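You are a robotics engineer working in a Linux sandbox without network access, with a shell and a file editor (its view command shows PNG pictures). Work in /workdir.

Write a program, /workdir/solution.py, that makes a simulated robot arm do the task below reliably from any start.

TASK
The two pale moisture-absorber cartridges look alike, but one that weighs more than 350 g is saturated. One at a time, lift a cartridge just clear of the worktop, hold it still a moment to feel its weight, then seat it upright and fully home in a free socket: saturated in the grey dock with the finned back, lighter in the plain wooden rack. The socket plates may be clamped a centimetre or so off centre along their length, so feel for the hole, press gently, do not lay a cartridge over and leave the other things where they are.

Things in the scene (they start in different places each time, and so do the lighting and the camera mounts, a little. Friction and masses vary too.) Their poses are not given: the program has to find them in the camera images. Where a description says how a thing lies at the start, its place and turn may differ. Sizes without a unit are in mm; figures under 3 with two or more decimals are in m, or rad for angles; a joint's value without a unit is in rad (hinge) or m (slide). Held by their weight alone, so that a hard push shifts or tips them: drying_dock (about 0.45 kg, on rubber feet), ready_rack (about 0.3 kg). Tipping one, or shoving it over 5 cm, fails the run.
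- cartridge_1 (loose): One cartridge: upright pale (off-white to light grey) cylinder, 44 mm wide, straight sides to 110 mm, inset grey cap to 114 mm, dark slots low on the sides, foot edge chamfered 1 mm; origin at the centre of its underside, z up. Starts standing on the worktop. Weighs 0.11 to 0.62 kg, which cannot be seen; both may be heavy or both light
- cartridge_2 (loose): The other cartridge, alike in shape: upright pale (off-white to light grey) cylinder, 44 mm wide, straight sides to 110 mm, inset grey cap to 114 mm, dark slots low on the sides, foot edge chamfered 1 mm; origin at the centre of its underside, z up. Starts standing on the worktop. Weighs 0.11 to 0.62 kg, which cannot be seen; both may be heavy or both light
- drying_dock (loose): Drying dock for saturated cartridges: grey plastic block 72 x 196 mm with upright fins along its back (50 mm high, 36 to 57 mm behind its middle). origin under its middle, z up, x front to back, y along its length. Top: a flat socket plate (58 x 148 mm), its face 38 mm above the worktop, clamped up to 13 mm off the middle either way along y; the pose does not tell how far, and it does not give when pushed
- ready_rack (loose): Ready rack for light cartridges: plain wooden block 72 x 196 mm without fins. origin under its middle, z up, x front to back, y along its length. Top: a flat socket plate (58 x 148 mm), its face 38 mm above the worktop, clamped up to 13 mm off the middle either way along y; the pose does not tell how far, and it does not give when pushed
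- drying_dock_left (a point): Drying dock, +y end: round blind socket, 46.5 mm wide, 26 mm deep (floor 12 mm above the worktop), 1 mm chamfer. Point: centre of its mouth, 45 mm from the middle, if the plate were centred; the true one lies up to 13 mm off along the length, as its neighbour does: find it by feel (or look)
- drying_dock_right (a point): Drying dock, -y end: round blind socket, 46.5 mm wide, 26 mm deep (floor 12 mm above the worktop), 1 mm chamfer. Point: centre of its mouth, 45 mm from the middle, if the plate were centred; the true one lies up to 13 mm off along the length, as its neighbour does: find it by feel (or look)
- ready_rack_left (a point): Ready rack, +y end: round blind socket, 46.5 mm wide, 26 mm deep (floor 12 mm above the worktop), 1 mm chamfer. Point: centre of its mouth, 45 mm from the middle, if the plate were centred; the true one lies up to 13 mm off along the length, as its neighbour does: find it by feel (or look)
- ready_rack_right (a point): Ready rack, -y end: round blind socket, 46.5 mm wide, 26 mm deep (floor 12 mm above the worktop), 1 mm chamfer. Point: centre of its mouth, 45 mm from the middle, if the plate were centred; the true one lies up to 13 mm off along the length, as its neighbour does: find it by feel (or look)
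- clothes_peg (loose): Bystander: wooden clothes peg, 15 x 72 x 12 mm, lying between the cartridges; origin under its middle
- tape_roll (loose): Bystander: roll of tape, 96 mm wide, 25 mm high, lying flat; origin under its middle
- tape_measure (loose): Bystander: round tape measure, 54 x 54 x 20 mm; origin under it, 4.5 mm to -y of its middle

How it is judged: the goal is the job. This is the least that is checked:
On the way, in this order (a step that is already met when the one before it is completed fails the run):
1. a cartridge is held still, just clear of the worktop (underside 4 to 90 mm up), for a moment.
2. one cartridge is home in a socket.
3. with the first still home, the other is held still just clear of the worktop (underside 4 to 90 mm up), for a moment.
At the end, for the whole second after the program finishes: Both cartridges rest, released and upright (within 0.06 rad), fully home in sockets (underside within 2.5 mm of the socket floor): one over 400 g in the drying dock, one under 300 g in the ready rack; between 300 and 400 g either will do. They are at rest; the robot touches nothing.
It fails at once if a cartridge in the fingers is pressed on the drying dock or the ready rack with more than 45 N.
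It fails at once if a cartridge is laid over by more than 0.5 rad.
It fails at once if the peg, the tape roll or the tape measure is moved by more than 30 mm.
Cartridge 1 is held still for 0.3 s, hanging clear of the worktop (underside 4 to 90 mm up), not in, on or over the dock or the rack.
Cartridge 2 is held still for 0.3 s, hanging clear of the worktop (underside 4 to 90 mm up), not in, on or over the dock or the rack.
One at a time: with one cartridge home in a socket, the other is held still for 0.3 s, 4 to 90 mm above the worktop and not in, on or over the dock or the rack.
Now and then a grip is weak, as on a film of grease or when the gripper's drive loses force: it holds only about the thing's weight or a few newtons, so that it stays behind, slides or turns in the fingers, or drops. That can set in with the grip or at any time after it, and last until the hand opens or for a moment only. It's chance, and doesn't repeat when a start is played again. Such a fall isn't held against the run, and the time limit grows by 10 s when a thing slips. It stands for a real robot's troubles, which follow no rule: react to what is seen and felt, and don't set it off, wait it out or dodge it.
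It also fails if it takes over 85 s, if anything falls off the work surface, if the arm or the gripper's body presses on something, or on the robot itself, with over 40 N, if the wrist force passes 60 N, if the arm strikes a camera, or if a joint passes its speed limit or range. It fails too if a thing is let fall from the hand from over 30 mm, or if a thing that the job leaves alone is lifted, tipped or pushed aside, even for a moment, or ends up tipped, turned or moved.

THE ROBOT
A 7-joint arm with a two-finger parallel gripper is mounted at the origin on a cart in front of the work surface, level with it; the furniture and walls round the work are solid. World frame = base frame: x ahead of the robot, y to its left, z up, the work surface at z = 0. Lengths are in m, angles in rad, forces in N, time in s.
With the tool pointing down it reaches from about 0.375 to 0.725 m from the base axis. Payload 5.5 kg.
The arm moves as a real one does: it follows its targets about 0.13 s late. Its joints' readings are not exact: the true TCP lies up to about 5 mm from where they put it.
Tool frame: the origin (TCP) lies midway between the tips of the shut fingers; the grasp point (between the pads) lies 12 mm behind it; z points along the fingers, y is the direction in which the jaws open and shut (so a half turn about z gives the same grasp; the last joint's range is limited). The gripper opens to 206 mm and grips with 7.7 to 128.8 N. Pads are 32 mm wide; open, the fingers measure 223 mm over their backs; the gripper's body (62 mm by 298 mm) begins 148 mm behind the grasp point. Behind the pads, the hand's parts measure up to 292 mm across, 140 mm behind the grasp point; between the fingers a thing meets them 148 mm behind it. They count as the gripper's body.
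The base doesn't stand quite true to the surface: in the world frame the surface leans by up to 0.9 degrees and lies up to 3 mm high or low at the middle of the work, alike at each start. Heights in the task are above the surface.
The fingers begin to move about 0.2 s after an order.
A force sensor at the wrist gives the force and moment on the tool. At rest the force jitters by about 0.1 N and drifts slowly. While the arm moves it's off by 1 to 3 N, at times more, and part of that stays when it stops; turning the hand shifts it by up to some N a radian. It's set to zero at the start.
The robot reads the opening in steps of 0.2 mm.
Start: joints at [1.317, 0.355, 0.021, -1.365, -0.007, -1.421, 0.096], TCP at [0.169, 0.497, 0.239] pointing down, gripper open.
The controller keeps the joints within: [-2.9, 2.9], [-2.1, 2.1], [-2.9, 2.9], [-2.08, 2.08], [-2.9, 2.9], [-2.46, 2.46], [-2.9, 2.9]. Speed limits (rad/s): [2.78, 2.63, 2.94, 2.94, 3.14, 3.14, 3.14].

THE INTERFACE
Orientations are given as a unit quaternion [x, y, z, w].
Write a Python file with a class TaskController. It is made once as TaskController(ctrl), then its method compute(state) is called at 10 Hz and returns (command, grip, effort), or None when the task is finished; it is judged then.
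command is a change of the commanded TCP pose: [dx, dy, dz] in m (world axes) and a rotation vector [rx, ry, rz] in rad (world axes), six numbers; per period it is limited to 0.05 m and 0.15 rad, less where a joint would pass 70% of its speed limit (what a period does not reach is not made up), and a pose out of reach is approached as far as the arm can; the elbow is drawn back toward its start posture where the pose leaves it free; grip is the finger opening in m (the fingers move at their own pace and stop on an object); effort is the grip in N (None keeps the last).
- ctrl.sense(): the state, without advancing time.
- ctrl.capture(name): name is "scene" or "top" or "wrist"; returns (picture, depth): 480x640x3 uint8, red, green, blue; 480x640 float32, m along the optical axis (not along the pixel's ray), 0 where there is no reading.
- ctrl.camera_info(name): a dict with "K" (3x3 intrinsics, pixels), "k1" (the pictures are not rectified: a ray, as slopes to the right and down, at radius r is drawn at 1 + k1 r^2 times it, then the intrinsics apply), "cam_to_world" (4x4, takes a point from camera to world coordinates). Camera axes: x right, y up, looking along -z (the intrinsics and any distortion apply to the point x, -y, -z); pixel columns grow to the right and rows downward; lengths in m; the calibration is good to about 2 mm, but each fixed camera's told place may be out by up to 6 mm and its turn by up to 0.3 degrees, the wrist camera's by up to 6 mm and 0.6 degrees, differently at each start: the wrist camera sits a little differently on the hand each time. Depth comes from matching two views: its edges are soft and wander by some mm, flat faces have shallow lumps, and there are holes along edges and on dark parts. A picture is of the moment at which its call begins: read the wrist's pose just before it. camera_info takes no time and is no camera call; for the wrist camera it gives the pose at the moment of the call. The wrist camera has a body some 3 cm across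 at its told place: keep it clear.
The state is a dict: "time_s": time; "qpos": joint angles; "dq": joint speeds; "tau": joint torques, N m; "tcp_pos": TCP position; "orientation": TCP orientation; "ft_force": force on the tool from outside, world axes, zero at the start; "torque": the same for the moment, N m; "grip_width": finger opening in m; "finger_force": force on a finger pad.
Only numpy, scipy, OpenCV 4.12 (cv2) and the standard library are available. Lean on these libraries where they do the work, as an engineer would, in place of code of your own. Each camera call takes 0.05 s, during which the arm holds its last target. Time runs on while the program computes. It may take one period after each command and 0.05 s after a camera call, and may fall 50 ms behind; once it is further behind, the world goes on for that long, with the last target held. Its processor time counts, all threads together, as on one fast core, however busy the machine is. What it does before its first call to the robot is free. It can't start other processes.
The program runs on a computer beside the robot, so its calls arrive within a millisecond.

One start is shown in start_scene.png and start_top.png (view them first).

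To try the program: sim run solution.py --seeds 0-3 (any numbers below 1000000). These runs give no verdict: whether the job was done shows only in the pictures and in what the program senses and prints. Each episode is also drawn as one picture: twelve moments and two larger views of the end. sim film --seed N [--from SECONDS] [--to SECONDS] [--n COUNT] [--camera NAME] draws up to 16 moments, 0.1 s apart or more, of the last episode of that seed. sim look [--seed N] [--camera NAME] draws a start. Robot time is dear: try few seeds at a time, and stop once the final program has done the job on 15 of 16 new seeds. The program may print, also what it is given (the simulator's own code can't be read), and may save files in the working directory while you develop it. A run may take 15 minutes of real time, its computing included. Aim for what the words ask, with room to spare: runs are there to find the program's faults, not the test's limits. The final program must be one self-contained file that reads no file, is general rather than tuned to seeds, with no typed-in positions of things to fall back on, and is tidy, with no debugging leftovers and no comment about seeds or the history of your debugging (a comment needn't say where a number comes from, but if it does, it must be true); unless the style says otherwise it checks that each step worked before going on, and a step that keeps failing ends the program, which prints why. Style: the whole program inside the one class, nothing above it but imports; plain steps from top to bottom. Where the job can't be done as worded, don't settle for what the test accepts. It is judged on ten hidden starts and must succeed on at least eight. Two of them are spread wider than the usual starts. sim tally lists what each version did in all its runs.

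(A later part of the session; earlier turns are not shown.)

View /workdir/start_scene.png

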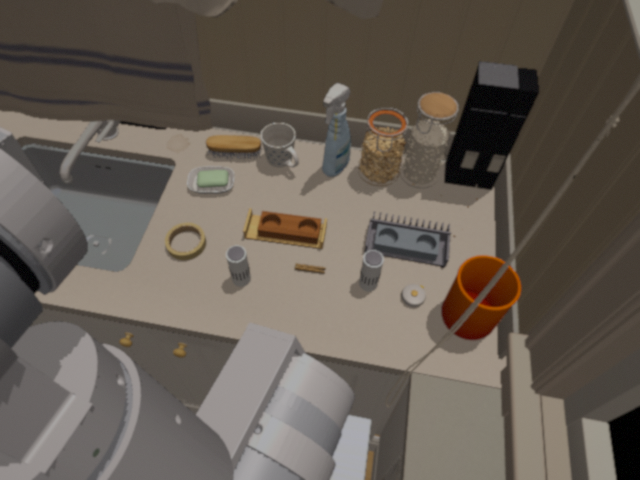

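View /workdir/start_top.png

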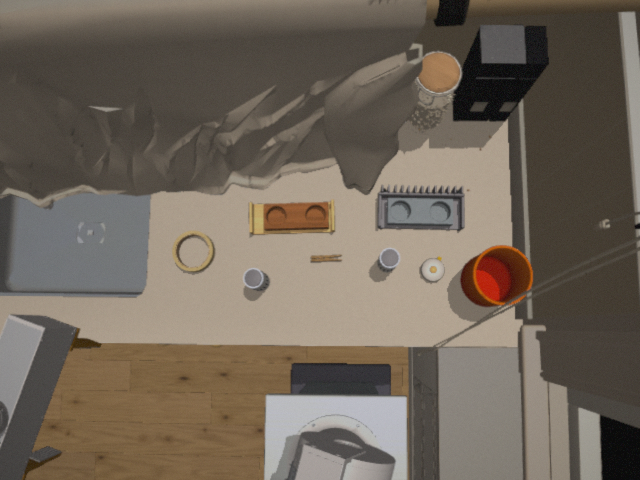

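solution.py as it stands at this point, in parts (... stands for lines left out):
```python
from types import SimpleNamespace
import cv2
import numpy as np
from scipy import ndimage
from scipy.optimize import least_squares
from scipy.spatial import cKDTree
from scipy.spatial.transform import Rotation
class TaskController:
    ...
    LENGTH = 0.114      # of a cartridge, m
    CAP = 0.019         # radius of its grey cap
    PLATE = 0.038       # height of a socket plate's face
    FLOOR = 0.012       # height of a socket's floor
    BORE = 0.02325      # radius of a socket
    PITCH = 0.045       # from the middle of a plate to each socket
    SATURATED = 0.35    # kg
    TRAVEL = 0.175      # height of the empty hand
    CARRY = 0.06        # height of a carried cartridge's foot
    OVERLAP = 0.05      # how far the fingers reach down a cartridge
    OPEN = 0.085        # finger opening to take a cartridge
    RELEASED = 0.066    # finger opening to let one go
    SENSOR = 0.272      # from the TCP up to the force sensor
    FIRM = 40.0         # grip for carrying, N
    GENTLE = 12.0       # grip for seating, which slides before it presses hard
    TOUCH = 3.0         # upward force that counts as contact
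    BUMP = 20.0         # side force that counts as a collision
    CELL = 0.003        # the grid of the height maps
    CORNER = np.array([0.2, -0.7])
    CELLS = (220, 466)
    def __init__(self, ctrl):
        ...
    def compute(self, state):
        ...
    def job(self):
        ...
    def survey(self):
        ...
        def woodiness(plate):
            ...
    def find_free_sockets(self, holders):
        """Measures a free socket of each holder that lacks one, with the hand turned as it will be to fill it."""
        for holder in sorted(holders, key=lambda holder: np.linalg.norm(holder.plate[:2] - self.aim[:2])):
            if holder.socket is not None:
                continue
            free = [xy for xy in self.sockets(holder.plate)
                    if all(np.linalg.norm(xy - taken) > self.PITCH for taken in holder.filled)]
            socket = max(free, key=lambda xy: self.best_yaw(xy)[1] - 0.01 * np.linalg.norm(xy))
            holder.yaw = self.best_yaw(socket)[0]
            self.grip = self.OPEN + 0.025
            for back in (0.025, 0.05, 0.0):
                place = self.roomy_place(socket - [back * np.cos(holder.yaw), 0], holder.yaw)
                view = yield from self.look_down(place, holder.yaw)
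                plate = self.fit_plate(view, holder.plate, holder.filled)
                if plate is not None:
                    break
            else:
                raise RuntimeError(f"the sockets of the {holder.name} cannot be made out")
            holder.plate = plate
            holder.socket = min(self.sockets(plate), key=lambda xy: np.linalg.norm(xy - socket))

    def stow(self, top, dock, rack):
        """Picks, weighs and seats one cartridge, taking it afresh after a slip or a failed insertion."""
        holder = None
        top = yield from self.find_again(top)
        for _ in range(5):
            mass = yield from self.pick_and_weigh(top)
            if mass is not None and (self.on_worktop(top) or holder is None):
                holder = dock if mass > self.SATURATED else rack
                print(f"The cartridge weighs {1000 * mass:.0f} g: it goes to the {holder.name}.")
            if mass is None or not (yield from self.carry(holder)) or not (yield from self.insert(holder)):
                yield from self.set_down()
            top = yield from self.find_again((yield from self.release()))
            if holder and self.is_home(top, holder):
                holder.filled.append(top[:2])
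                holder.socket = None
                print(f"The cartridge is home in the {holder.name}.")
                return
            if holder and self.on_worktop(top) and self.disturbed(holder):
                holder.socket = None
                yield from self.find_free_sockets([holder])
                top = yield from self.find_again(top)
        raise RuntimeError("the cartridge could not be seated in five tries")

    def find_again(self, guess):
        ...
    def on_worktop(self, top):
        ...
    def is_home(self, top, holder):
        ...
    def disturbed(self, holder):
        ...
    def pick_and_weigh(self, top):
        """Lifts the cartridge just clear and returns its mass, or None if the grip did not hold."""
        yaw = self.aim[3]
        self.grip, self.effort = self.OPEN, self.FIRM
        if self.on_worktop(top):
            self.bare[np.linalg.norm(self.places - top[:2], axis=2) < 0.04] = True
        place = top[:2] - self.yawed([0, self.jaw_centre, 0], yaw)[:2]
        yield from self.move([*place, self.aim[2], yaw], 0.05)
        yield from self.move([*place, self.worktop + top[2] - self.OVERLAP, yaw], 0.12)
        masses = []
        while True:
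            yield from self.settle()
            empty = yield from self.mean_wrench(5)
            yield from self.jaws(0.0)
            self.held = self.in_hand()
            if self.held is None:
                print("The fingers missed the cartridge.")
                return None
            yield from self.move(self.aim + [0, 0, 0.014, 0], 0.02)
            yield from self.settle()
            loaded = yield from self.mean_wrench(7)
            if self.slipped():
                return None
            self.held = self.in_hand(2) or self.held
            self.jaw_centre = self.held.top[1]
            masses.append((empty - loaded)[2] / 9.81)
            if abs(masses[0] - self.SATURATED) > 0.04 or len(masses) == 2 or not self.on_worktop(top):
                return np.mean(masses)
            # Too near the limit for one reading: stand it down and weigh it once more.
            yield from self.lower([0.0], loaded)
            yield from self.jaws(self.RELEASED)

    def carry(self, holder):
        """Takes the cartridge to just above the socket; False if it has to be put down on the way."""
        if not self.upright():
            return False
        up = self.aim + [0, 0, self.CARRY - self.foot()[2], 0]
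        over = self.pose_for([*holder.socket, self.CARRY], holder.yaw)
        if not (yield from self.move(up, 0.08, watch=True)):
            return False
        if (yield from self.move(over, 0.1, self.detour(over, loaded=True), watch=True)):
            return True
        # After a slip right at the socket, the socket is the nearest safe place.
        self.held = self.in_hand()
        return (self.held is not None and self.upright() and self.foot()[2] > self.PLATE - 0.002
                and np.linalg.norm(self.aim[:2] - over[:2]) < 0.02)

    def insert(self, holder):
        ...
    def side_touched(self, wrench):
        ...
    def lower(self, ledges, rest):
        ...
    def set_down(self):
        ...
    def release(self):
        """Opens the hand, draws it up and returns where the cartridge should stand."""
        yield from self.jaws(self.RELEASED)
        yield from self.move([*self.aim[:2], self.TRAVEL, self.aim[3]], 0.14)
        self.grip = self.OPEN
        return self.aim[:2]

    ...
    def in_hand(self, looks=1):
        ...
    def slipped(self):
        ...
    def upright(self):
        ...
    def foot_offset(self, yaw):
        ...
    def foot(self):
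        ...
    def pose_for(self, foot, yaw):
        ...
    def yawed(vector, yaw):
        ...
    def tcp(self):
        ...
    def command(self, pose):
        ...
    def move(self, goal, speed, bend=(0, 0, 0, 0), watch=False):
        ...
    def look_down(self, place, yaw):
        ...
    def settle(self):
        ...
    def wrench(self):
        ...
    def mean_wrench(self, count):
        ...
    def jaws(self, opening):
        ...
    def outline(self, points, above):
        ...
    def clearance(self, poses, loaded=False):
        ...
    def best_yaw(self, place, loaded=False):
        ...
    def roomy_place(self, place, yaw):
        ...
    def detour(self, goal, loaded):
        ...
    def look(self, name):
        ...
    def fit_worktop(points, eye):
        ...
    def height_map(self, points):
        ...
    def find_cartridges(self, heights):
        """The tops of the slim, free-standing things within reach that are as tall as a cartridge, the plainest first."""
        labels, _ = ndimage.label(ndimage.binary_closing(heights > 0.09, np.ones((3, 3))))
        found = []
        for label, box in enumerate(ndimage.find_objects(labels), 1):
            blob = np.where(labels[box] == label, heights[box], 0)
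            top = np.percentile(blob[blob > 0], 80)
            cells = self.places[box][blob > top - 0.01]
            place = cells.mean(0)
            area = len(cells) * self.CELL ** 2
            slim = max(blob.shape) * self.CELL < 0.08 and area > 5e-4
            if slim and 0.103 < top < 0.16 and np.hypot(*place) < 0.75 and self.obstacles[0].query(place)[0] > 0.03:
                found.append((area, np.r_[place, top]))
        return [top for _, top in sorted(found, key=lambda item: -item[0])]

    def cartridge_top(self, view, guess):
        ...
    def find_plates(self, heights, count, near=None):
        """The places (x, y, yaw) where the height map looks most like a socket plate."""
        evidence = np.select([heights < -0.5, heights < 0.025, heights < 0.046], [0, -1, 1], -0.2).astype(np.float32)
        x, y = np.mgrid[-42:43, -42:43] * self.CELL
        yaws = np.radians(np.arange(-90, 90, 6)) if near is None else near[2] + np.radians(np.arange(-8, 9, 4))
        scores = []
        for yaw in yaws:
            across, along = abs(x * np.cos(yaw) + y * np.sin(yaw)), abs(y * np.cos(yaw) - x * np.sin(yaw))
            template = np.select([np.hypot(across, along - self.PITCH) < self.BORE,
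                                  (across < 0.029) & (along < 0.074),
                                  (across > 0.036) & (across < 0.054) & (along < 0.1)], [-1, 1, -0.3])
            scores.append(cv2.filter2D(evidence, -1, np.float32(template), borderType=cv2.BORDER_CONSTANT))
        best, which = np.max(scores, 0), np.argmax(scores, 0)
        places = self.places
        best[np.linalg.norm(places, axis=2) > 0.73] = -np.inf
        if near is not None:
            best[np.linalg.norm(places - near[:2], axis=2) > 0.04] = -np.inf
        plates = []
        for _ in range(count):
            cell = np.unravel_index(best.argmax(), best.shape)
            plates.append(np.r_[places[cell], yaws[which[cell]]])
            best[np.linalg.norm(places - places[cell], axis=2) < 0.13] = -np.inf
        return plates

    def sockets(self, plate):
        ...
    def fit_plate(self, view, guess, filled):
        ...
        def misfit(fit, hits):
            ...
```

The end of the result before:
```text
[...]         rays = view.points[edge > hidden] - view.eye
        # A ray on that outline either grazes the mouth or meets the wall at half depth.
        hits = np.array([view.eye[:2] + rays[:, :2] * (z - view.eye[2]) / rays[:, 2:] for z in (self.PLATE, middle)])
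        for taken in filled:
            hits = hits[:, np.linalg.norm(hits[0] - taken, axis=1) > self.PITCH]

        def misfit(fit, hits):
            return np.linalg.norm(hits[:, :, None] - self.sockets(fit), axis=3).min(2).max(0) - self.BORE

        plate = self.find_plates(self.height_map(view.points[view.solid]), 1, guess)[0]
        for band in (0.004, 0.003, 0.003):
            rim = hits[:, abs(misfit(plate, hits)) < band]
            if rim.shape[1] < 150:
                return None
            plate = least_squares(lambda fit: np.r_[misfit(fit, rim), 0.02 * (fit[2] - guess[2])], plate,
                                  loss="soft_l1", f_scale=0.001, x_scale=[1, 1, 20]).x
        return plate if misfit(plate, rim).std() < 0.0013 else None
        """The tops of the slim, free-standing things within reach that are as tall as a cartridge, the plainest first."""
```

```bash
cd /workdir; python3 - <<'E'
s=open('solution.py').read()
s=s.replace("self.aim + [0, 0, 0.014, 0], 0.02)","self.aim + [0, 0, 0.016, 0], 0.02)")
s=s.replace('''            self.jaw_centre = self.held.top[1]
''','''            if self.foot()[2] < top[2] - self.LENGTH + 0.007:
                print("The cartridge did not come clear.")
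                return None
            self.jaw_centre = self.held.top[1]
''')
s=s.replace('''"""The tops of the slim, free-standing things within reach that are as tall as a cartridge, the plainest first."""''','''"""The tops of the slim, free-standing things in reach that are as tall as a cartridge, clearest first."""''')
s=s.replace('''        places = self.places
        best[np.linalg.norm(places, axis=2) > 0.73]''','''        best[np.linalg.norm(self.places, axis=2) > 0.73]''').replace("norm(places - near[:2]","norm(self.places - near[:2]").replace("np.r_[places[cell], yaws","np.r_[self.places[cell], yaws").replace("norm(places - places[cell]","norm(self.places - self.places[cell]")
s=s.replace('''            top = yield from self.find_again((yield from self.release()))
''','''            yield from self.release()
            top = yield from self.find_again(self.aim)
''').replace('''"""Opens the hand, draws it up and returns where the cartridge should stand."""''','''"""Opens the hand and draws it straight up."""''').replace('''        self.grip = self.OPEN
        return self.aim[:2]
''','''        self.grip = self.OPEN
''')
open('solution.py','w').write(s)
E
sed -n 286,325p solution.py; sim run solution.py --seeds 100-107
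```

```text
        self.held = self.in_hand()
        return self.held is not None

    def set_down(self):
        """Stands a badly held cartridge on the nearest bare patch of the worktop, if it still comes along."""
        self.held = self.in_hand()
        if self.held is None or self.foot()[2] < 0.002:
            return
        room = ndimage.distance_transform_edt(self.bare) * self.CELL
        spots = self.places[(room > 0.028) & (abs(np.linalg.norm(self.places, axis=2) - 0.55) < 0.16)]
        spots = spots[self.clearance(np.c_[spots, np.tile([0, self.aim[3]], (len(spots), 1))], loaded=True) > 0.01]
        if len(spots) == 0:
            raise RuntimeError("there is no room to put the cartridge down")
        foot = self.foot() + self.aim[:3] - self.tcp()
        spot = spots[np.linalg.norm(spots - foot[:2], axis=1).argmin()]
        if np.linalg.norm(spot - foot[:2]) > 0.004:
            self.effort = self.FIRM
            yield from self.move(self.aim + [0, 0, self.CARRY - foot[2], 0], 0.06)
            yield from self.settle()
            self.held = self.in_hand()
            if self.held is None or self.foot()[2] < self.PLATE + 0.004:
                return
            over = self.pose_for([*spot, self.CARRY], self.aim[3])
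            yield from self.move(over, 0.1, self.detour(over, loaded=True))
            self.held = self.in_hand()
            if self.held is None:
                return
        self.effort = self.GENTLE
        yield from self.move(self.pose_for([*spot, min(self.foot()[2], 0.008)], self.aim[3]), 0.06)
        yield from self.settle()
        self.held = self.in_hand()
        if self.held is not None and self.foot()[2] > 0.001:
            yield from self.lower([0.0], self.wrench())

    def release(self):
        """Opens the hand and draws it straight up."""
        yield from self.jaws(self.RELEASED)
        yield from self.move([*self.aim[:2], self.TRAVEL, self.aim[3]], 0.14)
        self.grip = self.OPEN

seed 100: ran (57.83 s, 0.38 s of it while the program computed)
  peaks (forces smoothed over 0.04 s; joint_speed as a share of its limit): {'wrist_N': 23.49, 'joint_speed': 0.33}
  printed:
    The cartridge slipped.
    The cartridge weighs 394 g: it goes to the drying dock.
    The cartridge is home in the drying dock.
    The cartridge weighs 661 g: it goes to the drying dock.
    The cartridge is home in the drying dock.
    Both cartridges are home.
seed 101: ran (58.23 s, 0.38 s of it while the program computed)
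  peaks (forces smoothed over 0.04 s; joint_speed as a share of its limit): {'wrist_N': 13.21, 'joint_speed': 0.21}
  printed:
    The cartridge slipped.
    The cartridge weighs 321 g: it goes to the ready rack.
    The cartridge is home in the ready rack.
    The cartridge weighs 412 g: it goes to the drying dock.
    The cartridge is home in the drying dock.
    Both cartridges are home.
seed 102: ran (42.99 s, 0.34 s of it while the program computed)
  peaks (forces smoothed over 0.04 s; joint_speed as a share of its limit): {'wrist_N': 12.41, 'joint_speed': 0.25}
  printed:
    The cartridge weighs 507 g: it goes to the drying dock.
    The cartridge is home in the drying dock.
    The cartridge weighs 599 g: it goes to the drying dock.
    The cartridge is home in the drying dock.
    Both cartridges are home.
seed 103: ran (55.88 s, 0.38 s of it while the program computed)
  peaks (forces smoothed over 0.04 s; joint_speed as a share of its limit): {'wrist_N': 16.45, 'joint_speed': 0.29}
  printed:
    The cartridge weighs 255 g: it goes to the ready rack.
    The cartridge is home in the ready rack.
    The cartridge slipped.
    The cartridge weighs 485 g: it goes to the drying dock.
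    The cartridge is home in the drying dock.
    Both cartridges are home.
seed 104: ran (43.88 s, 0.28 s of it while the program computed)
  peaks (forces smoothed over 0.04 s; joint_speed as a share of its limit): {'wrist_N': 7.22, 'joint_speed': 0.24}
  printed:
    The cartridge weighs 460 g: it goes to the drying dock.
    The cartridge is home in the drying dock.
    The cartridge weighs 433 g: it goes to the drying dock.
    The cartridge is home in the drying dock.
    Both cartridges are home.
seed 105: ran (46.59 s, 0.34 s of it while the program computed)
  peaks (forces smoothed over 0.04 s; joint_speed as a share of its limit): {'wrist_N': 12.52, 'joint_speed': 0.25}
  printed:
    The cartridge weighs 449 g: it goes to the drying dock.
    The cartridge is home in the drying dock.
    The cartridge weighs 218 g: it goes to the ready rack.
    The cartridge is home in the ready rack.
    Both cartridges are home.
seed 106: ran (64.89 s, 0.34 s of it while the program computed)
  peaks (forces smoothed over 0.04 s; joint_speed as a share of its limit): {'wrist_N': 16.45, 'joint_speed': 0.31}
  printed:
    The cartridge slipped.
    The cartridge weighs 474 g: it goes to the drying dock.
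    The cartridge is home in the drying dock.
    The cartridge slipped.
    The cartridge weighs 161 g: it goes to the ready rack.
    The cartridge is home in the ready rack.
    Both cartridges are home.
seed 107: ran (44.65 s, 0.35 s of it while the program computed)
  peaks (forces smoothed over 0.04 s; joint_speed as a share of its limit): {'wrist_N': 10.54, 'joint_speed': 0.39}
  printed:
    The cartridge weighs 236 g: it goes to the ready rack.
    The cartridge is home in the ready rack.
    The cartridge weighs 583 g: it goes to the drying dock.
    The cartridge is home in the drying dock.
    Both cartridges are home.
seed 100 drawn, picture: /workdir/pics/film_51_100.png
seed 101 drawn, picture: /workdir/pics/film_51_101.png
seed 102 drawn, picture: /workdir/pics/film_51_102.png
seed 103 drawn, picture: /workdir/pics/film_51_103.png
seed 104 drawn, picture: /workdir/pics/film_51_104.png
seed 105 drawn, picture: /workdir/pics/film_51_105.png
seed 106 drawn, picture: /workdir/pics/film_51_106.png
seed 107 drawn, picture: /workdir/pics/film_51_107.png
8 run
```

```bash
cd /workdir; cat solution.py > e7.py; cat >> e7.py <<'E'

Base=TaskController
class TaskController(Base):
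    def job(s):
        ca,ho=s.survey(); s.others=[[9,9]]
        for c in ca:
            top=yield from s.find_again(c)
            for k in range(3):
                s.SATURATED=9
                if k: top=yield from s.find_again(top)
                m=yield from s.pick_and_weigh(top)
                if m is None:
                    yield from s.set_down(); yield from s.release(); continue
                yield from s.move(s.pose_for([*s.foot()[:2],.002],s.aim[3]),.02); yield from s.settle()
                L=yield from s.mean_wrench(6); h=s.foot()[2]
                if k==1: yield from s.lower([0.],L)
                yield from s.jaws(s.RELEASED); E=yield from s.mean_wrench(6)
                print('lift %.0f'%(m*1e3),'touch' if k==1 else 'let go','%.0f'%((E-L)[2]/9.81*1e3),'h %.1f'%(h*1e3))
                yield from s.release()
E
sim run e7.py --seeds 100
```

```text
seed 100: ran (71.29 s, 0.29 s of it while the program computed)
  peaks (forces smoothed over 0.04 s; joint_speed as a share of its limit): {'wrist_N': 16.2, 'joint_speed': 0.26}
  printed:
    lift 632 let go 609 h 1.9
    lift 636 touch 624 h 2.5
    lift 663 let go 629 h 2.5
    lift 389 let go 364 h 2.1
    lift 379 touch 355 h 2.5
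    lift 386 let go 363 h 2.5
seed 100 drawn, picture: /workdir/pics/film_52_100.png
1 run
```

```bash
cd /workdir; python3 - <<'E'
s=open('solution.py').read()
a=s.index("        masses = []");b=s.index("    def carry(")
s=s[:a]+'''        yield from self.settle()
        empty = yield from self.mean_wrench(5)
        loaded = yield from self.lift(top)
        if loaded is None:
            return None
        mass = (empty - loaded)[2] / 9.81
        # The arm's motion leaves this reading some 20 g high, so one near the limit is checked by a finer way.
        if self.on_worktop(top) and -0.03 < mass - self.SATURATED < 0.07:
            mass = yield from self.weigh_by_standing_down()
            if mass is None or (yield from self.lift(top)) is None:
                return None
        return mass

    def lift(self, top):
        """Grips the cartridge, holds it still just clear and returns the wrench, or None if the grip fails."""
        yield from self.jaws(0.0)
        self.held = self.in_hand()
        if self.held is None:
            print("The fingers missed the cartridge.")
            return None
        yield from self.move(self.aim + [0, 0, 0.016, 0], 0.02)
        yield from self.settle()
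        loaded = yield from self.mean_wrench(7)
        if self.slipped():
            return None
        self.held = self.in_hand(2) or self.held
        if self.foot()[2] < top[2] - self.LENGTH + 0.007:
            print("The cartridge did not come clear.")
            return None
        self.jaw_centre = self.held.top[1]
        return loaded

    def weigh_by_standing_down(self):
        """The mass from two readings with only a slow creep of the arm between them, or None after a slip."""
        yield from self.move(self.pose_for([*self.foot()[:2], 0.004], self.aim[3]), 0.02)
        yield from self.settle()
        loaded = yield from self.mean_wrench(6)
        if self.slipped() or not (yield from self.lower([0.0], loaded)):
            return None
        yield from self.jaws(self.RELEASED)
        empty = yield from self.mean_wrench(6)
        return (empty - loaded)[2] / 9.81

'''+s[b:]
open('solution.py','w').write(s)
E
sim run solution.py --seeds 200-207
```

```text
seed 200: ran (44.75 s, 0.35 s of it while the program computed)
  peaks (forces smoothed over 0.04 s; joint_speed as a share of its limit): {'wrist_N': 8.52, 'joint_speed': 0.2}
  printed:
    The cartridge weighs 534 g: it goes to the drying dock.
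    The cartridge is home in the drying dock.
    The cartridge weighs 186 g: it goes to the ready rack.
    The cartridge is home in the ready rack.
    Both cartridges are home.
seed 201: ran (58.48 s, 0.38 s of it while the program computed)
  peaks (forces smoothed over 0.04 s; joint_speed as a share of its limit): {'wrist_N': 16.2, 'joint_speed': 0.34}
  printed:
    The cartridge weighs 530 g: it goes to the drying dock.
    The cartridge is home in the drying dock.
    The cartridge weighs 306 g: it goes to the ready rack.
    The cartridge met the rim.
    The cartridge is home in the ready rack.
    Both cartridges are home.
seed 202: ran (52.48 s, 0.48 s of it while the program computed)
  peaks (forces smoothed over 0.04 s; joint_speed as a share of its limit): {'wrist_N': 12.94, 'joint_speed': 0.22}
  printed:
    The cartridge slipped.
    The cartridge weighs 449 g: it goes to the drying dock.
    The cartridge is home in the drying dock.
    The cartridge weighs 139 g: it goes to the ready rack.
    The cartridge is home in the ready rack.
    Both cartridges are home.
seed 203: ran (41.68 s, 0.47 s of it while the program computed)
  peaks (forces smoothed over 0.04 s; joint_speed as a share of its limit): {'wrist_N': 16.1, 'joint_speed': 0.25}
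  printed:
    The cartridge weighs 459 g: it goes to the drying dock.
    The cartridge is home in the drying dock.
    The cartridge weighs 497 g: it goes to the drying dock.
    The cartridge is home in the drying dock.
    Both cartridges are home.
seed 204: ran (51.03 s, 0.38 s of it while the program computed)
  peaks (forces smoothed over 0.04 s; joint_speed as a share of its limit): {'wrist_N': 22.84, 'joint_speed': 0.23}
  printed:
    The cartridge weighs 216 g: it goes to the ready rack.
    The cartridge is home in the ready rack.
    The cartridge weighs 345 g: it goes to the ready rack.
    The cartridge is home in the ready rack.
    Both cartridges are home.
seed 205: ran (46.65 s, 0.4 s of it while the program computed)
  peaks (forces smoothed over 0.04 s; joint_speed as a share of its limit): {'wrist_N': 22.83, 'joint_speed': 0.47}
  printed:
    The cartridge weighs 584 g: it goes to the drying dock.
    The cartridge is home in the drying dock.
    The cartridge weighs 217 g: it goes to the ready rack.
    The cartridge is home in the ready rack.
    Both cartridges are home.
seed 206: ran (47.04 s, 0.44 s of it while the program computed)
  peaks (forces smoothed over 0.04 s; joint_speed as a share of its limit): {'wrist_N': 9.76, 'joint_speed': 0.27}
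  printed:
    The cartridge weighs 424 g: it goes to the drying dock.
    The cartridge is home in the drying dock.
    The cartridge weighs 218 g: it goes to the ready rack.
    The cartridge is home in the ready rack.
    Both cartridges are home.
seed 207: ran (67.35 s, 0.5 s of it while the program computed)
  peaks (forces smoothed over 0.04 s; joint_speed as a share of its limit): {'wrist_N': 20.68, 'joint_speed': 0.24}
  printed:
    The cartridge slipped.
    The cartridge weighs 368 g: it goes to the drying dock.
    The cartridge is home in the drying dock.
    The cartridge weighs 288 g: it goes to the ready rack.
    The cartridge is home in the ready rack.
    Both cartridges are home.
seed 200 drawn, picture: /workdir/pics/film_60_200.png
seed 201 drawn, picture: /workdir/pics/film_60_201.png
seed 202 drawn, picture: /workdir/pics/film_60_202.png
seed 203 drawn, picture: /workdir/pics/film_60_203.png
seed 204 drawn, picture: /workdir/pics/film_60_204.png
seed 205 drawn, picture: /workdir/pics/film_60_205.png
seed 206 drawn, picture: /workdir/pics/film_60_206.png
seed 207 drawn, picture: /workdir/pics/film_60_207.png
8 run
```

```bash
cd /workdir; sim run solution.py --seeds 208-215; python3 -c "
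import cv2,glob,numpy as np
for k,r in enumerate((range(200,208),range(208,216))):
    t=[]
    for s in r:
        im=cv2.imread(glob.glob(f'pics/film_*_{s}.png')[0])
        a=cv2.resize(im[0:225,0:300],(400,300));b=cv2.resize(im[450:675,900:1200],(400,300));c=cv2.resize(im[675:,:600],(400,300))
        x=np.hstack([a,b,c])[:,:];cv2.putText(x,str(s),(5,290),0,1,(0,0,255),2);t.append(x)
    cv2.imwrite(f'e{k}.png',np.vstack([np.hstack(t[i:i+2]) for i in range(0,8,2)]))"
```

View /workdir/e0.png

View /workdir/e1.png

```text
seed 208: ran (45.6 s, 0.55 s of it while the program computed)
  peaks (forces smoothed over 0.04 s; joint_speed as a share of its limit): {'wrist_N': 14.85, 'joint_speed': 0.27}
  printed:
    The cartridge weighs 442 g: it goes to the drying dock.
    The cartridge is home in the drying dock.
    The cartridge weighs 183 g: it goes to the ready rack.
    The cartridge is home in the ready rack.
    Both cartridges are home.
seed 209: ran (53.49 s, 0.44 s of it while the program computed)
  peaks (forces smoothed over 0.04 s; joint_speed as a share of its limit): {'wrist_N': 10.08, 'joint_speed': 0.3}
  printed:
    The cartridge weighs 346 g: it goes to the ready rack.
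    The cartridge is home in the ready rack.
    The cartridge weighs 179 g: it goes to the ready rack.
    The cartridge is home in the ready rack.
    Both cartridges are home.
seed 210: ran (51.78 s, 0.47 s of it while the program computed)
  peaks (forces smoothed over 0.04 s; joint_speed as a share of its limit): {'wrist_N': 17.46, 'joint_speed': 0.25}
  printed:
    The cartridge weighs 169 g: it goes to the ready rack.
    The cartridge is home in the ready rack.
    The cartridge weighs 586 g: it goes to the drying dock.
    The cartridge is home in the drying dock.
    Both cartridges are home.
seed 211: ran (46.98 s, 0.38 s of it while the program computed)
  peaks (forces smoothed over 0.04 s; joint_speed as a share of its limit): {'wrist_N': 15.65, 'joint_speed': 0.23}
  printed:
    The cartridge weighs 645 g: it goes to the drying dock.
    The cartridge is home in the drying dock.
    The cartridge weighs 193 g: it goes to the ready rack.
    The cartridge is home in the ready rack.
    Both cartridges are home.
seed 212: ran (60.98 s, 0.33 s of it while the program computed)
  peaks (forces smoothed over 0.04 s; joint_speed as a share of its limit): {'wrist_N': 16.83, 'joint_speed': 0.23}
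  printed:
    The cartridge weighs 240 g: it goes to the ready rack.
    The cartridge is home in the ready rack.
    The cartridge slipped.
    The cartridge weighs 641 g: it goes to the drying dock.
    The cartridge is home in the drying dock.
    Both cartridges are home.
seed 213: ran (71.43 s, 0.43 s of it while the program computed)
  peaks (forces smoothed over 0.04 s; joint_speed as a share of its limit): {'wrist_N': 20.75, 'joint_speed': 0.21}
  printed:
    The cartridge weighs 331 g: it goes to the ready rack.
    The cartridge is home in the ready rack.
    The cartridge slipped.
    The cartridge slipped.
    The cartridge weighs 577 g: it goes to the drying dock.
    The cartridge is home in the drying dock.
    Both cartridges are home.
seed 214: ran (54.89 s, 0.29 s of it while the program computed)
  peaks (forces smoothed over 0.04 s; joint_speed as a share of its limit): {'wrist_N': 20.62, 'joint_speed': 0.22}
  printed:
    The cartridge weighs 454 g: it goes to the drying dock.
    The cartridge is home in the drying dock.
    The cartridge slipped.
    The cartridge weighs 455 g: it goes to the drying dock.
    The cartridge is home in the drying dock.
    Both cartridges are home.
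seed 215: ran (44.03 s, 0.33 s of it while the program computed)
  peaks (forces smoothed over 0.04 s; joint_speed as a share of its limit): {'wrist_N': 11.49, 'joint_speed': 0.26}
  printed:
    The cartridge weighs 460 g: it goes to the drying dock.
    The cartridge is home in the drying dock.
    The cartridge weighs 474 g: it goes to the drying dock.
    The cartridge is home in the drying dock.
    Both cartridges are home.
seed 208 drawn, picture: /workdir/pics/film_68_208.png
seed 209 drawn, picture: /workdir/pics/film_68_209.png
seed 210 drawn, picture: /workdir/pics/film_68_210.png
seed 211 drawn, picture: /workdir/pics/film_68_211.png
seed 212 drawn, picture: /workdir/pics/film_68_212.png
seed 213 drawn, picture: /workdir/pics/film_68_213.png
seed 214 drawn, picture: /workdir/pics/film_68_214.png
seed 215 drawn, picture: /workdir/pics/film_68_215.png
8 run
```

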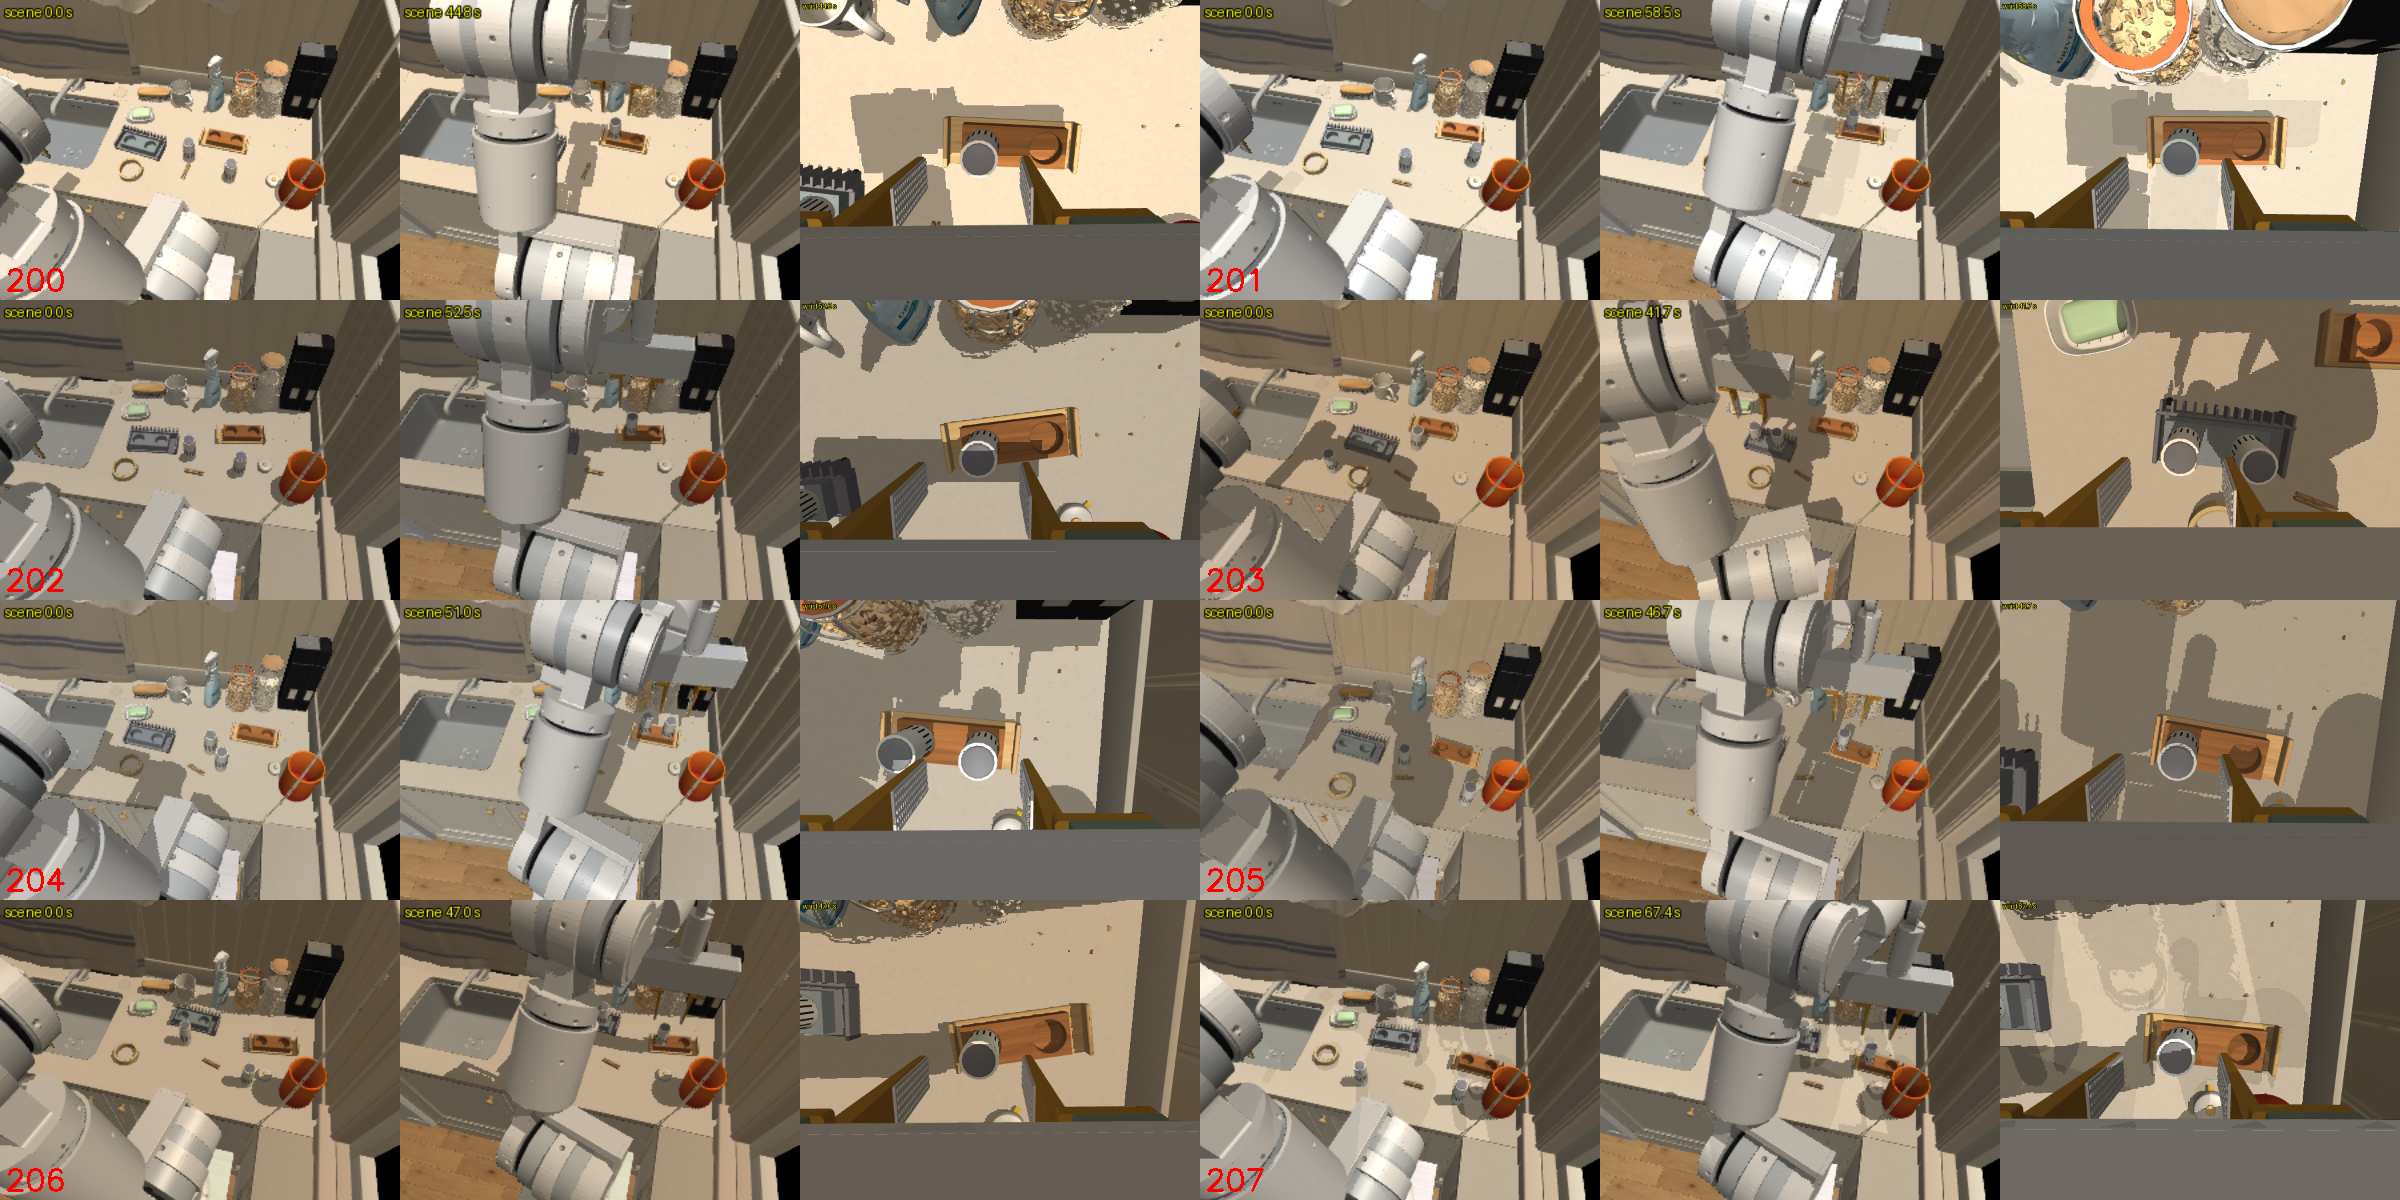

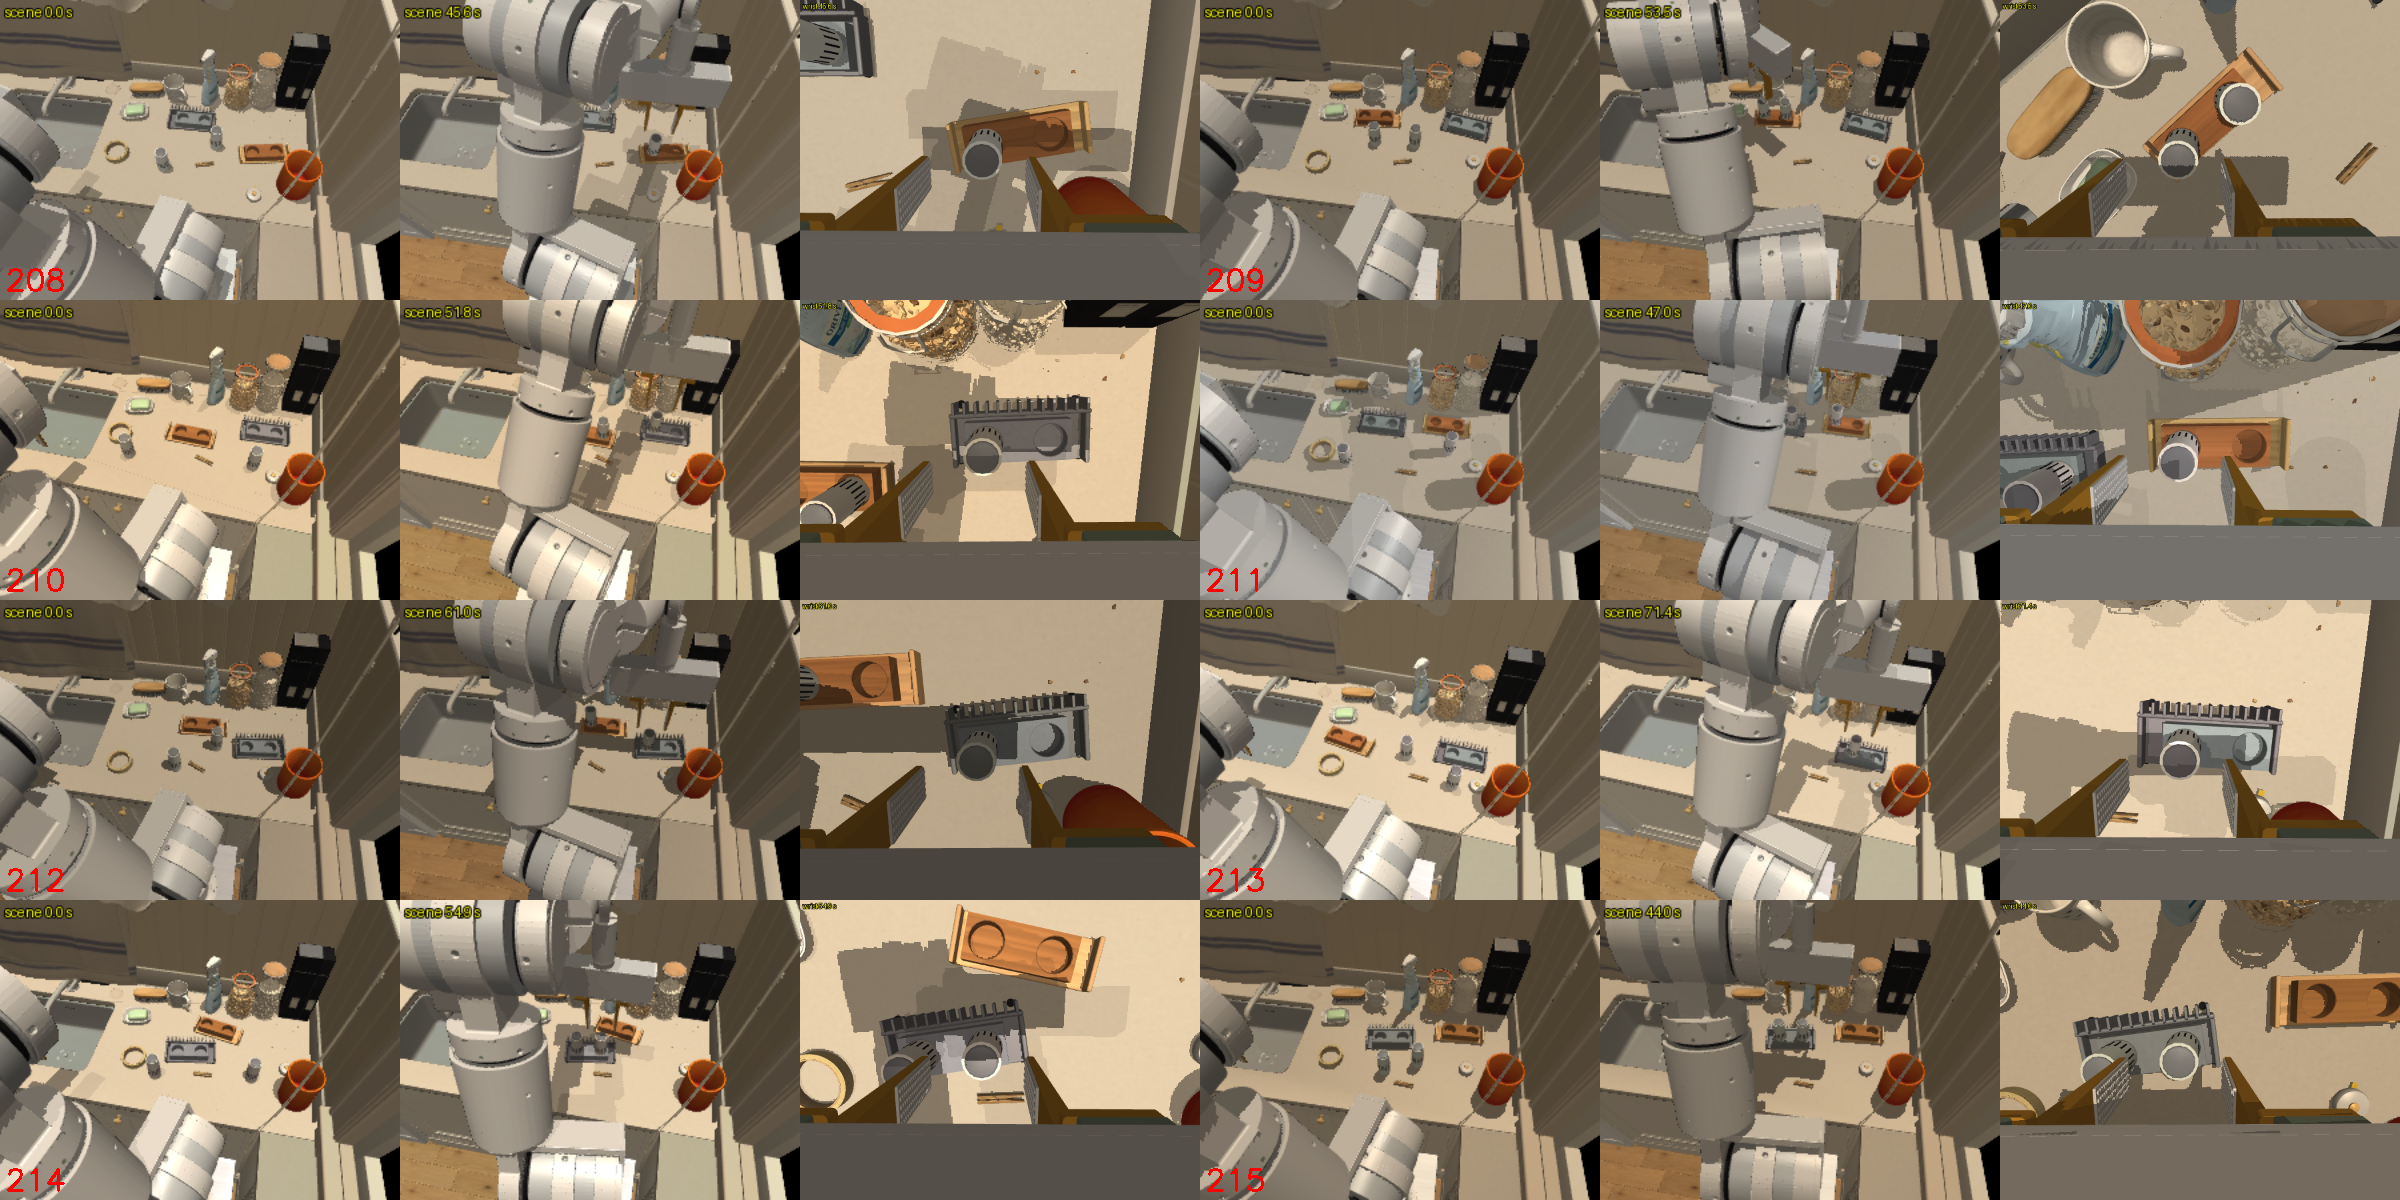

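```bash
cd /workdir; sim tally | tail -40; grep -nE "dbg|pickle|open\(|seed" solution.py; wc -l solution.py; mkdir -p scratch; mv e?.py e?.png dev.py wrap.py probe*.py per.py t?.py u.py sh.py dump.py m.png m2.png d scratch/; ls
```

```text
versions 1-5: 22 runs
version 6, e1.py: 1 runs, on seeds 20; peak wrist force 2 N, highest fall 0 mm, largest shift of a thing to be left alone 0 mm
version 7, dev.py: 7 runs, on seeds 1,21-26; peak wrist force 32 N, highest fall 0 mm, largest shift of a thing to be left alone 0 mm
version 8, dev.py: 2 runs, on seeds 25-26; peak wrist force 23 N, highest fall 0 mm, largest shift of a thing to be left alone 0 mm
version 9, e2.py: 1 runs, on seeds 26; peak wrist force 31 N, highest fall 0 mm, largest shift of a thing to be left alone 0 mm
version 10, e3.py: 2 runs, on seeds 26-27; peak wrist force 24 N, highest fall 0 mm, largest shift of a thing to be left alone 0 mm
version 11, e3.py: 2 runs, on seeds 27-28; peak wrist force 19 N, highest fall 0 mm, largest shift of a thing to be left alone 0 mm
version 12, e4.py: 3 runs, on seeds 28-30; peak wrist force 41 N, highest fall 752 mm, largest shift of a thing to be left alone 851 mm
version 13, e5.py: 2 runs, on seeds 1,18; peak wrist force 23 N, highest fall 0 mm, largest shift of a thing to be left alone 0 mm
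version 14, e6.py: 1 runs, on seeds 6; peak wrist force 10 N, highest fall 0 mm, largest shift of a thing to be left alone 0 mm
version 15, solution.py: 8 runs, on seeds 100-107; peak wrist force 24 N, highest fall 0 mm, largest shift of a thing to be left alone 0 mm
version 16, e7.py: 1 runs, on seeds 100; peak wrist force 16 N, highest fall 0 mm, largest shift of a thing to be left alone 0 mm
version 17, solution.py as it stands: 16 runs, on seeds 200-215; peak wrist force 23 N, highest fall 0 mm, largest shift of a thing to be left alone 0 mm
666 solution.py
pics
scratch
solution.py
start_scene.png
start_top.png
```

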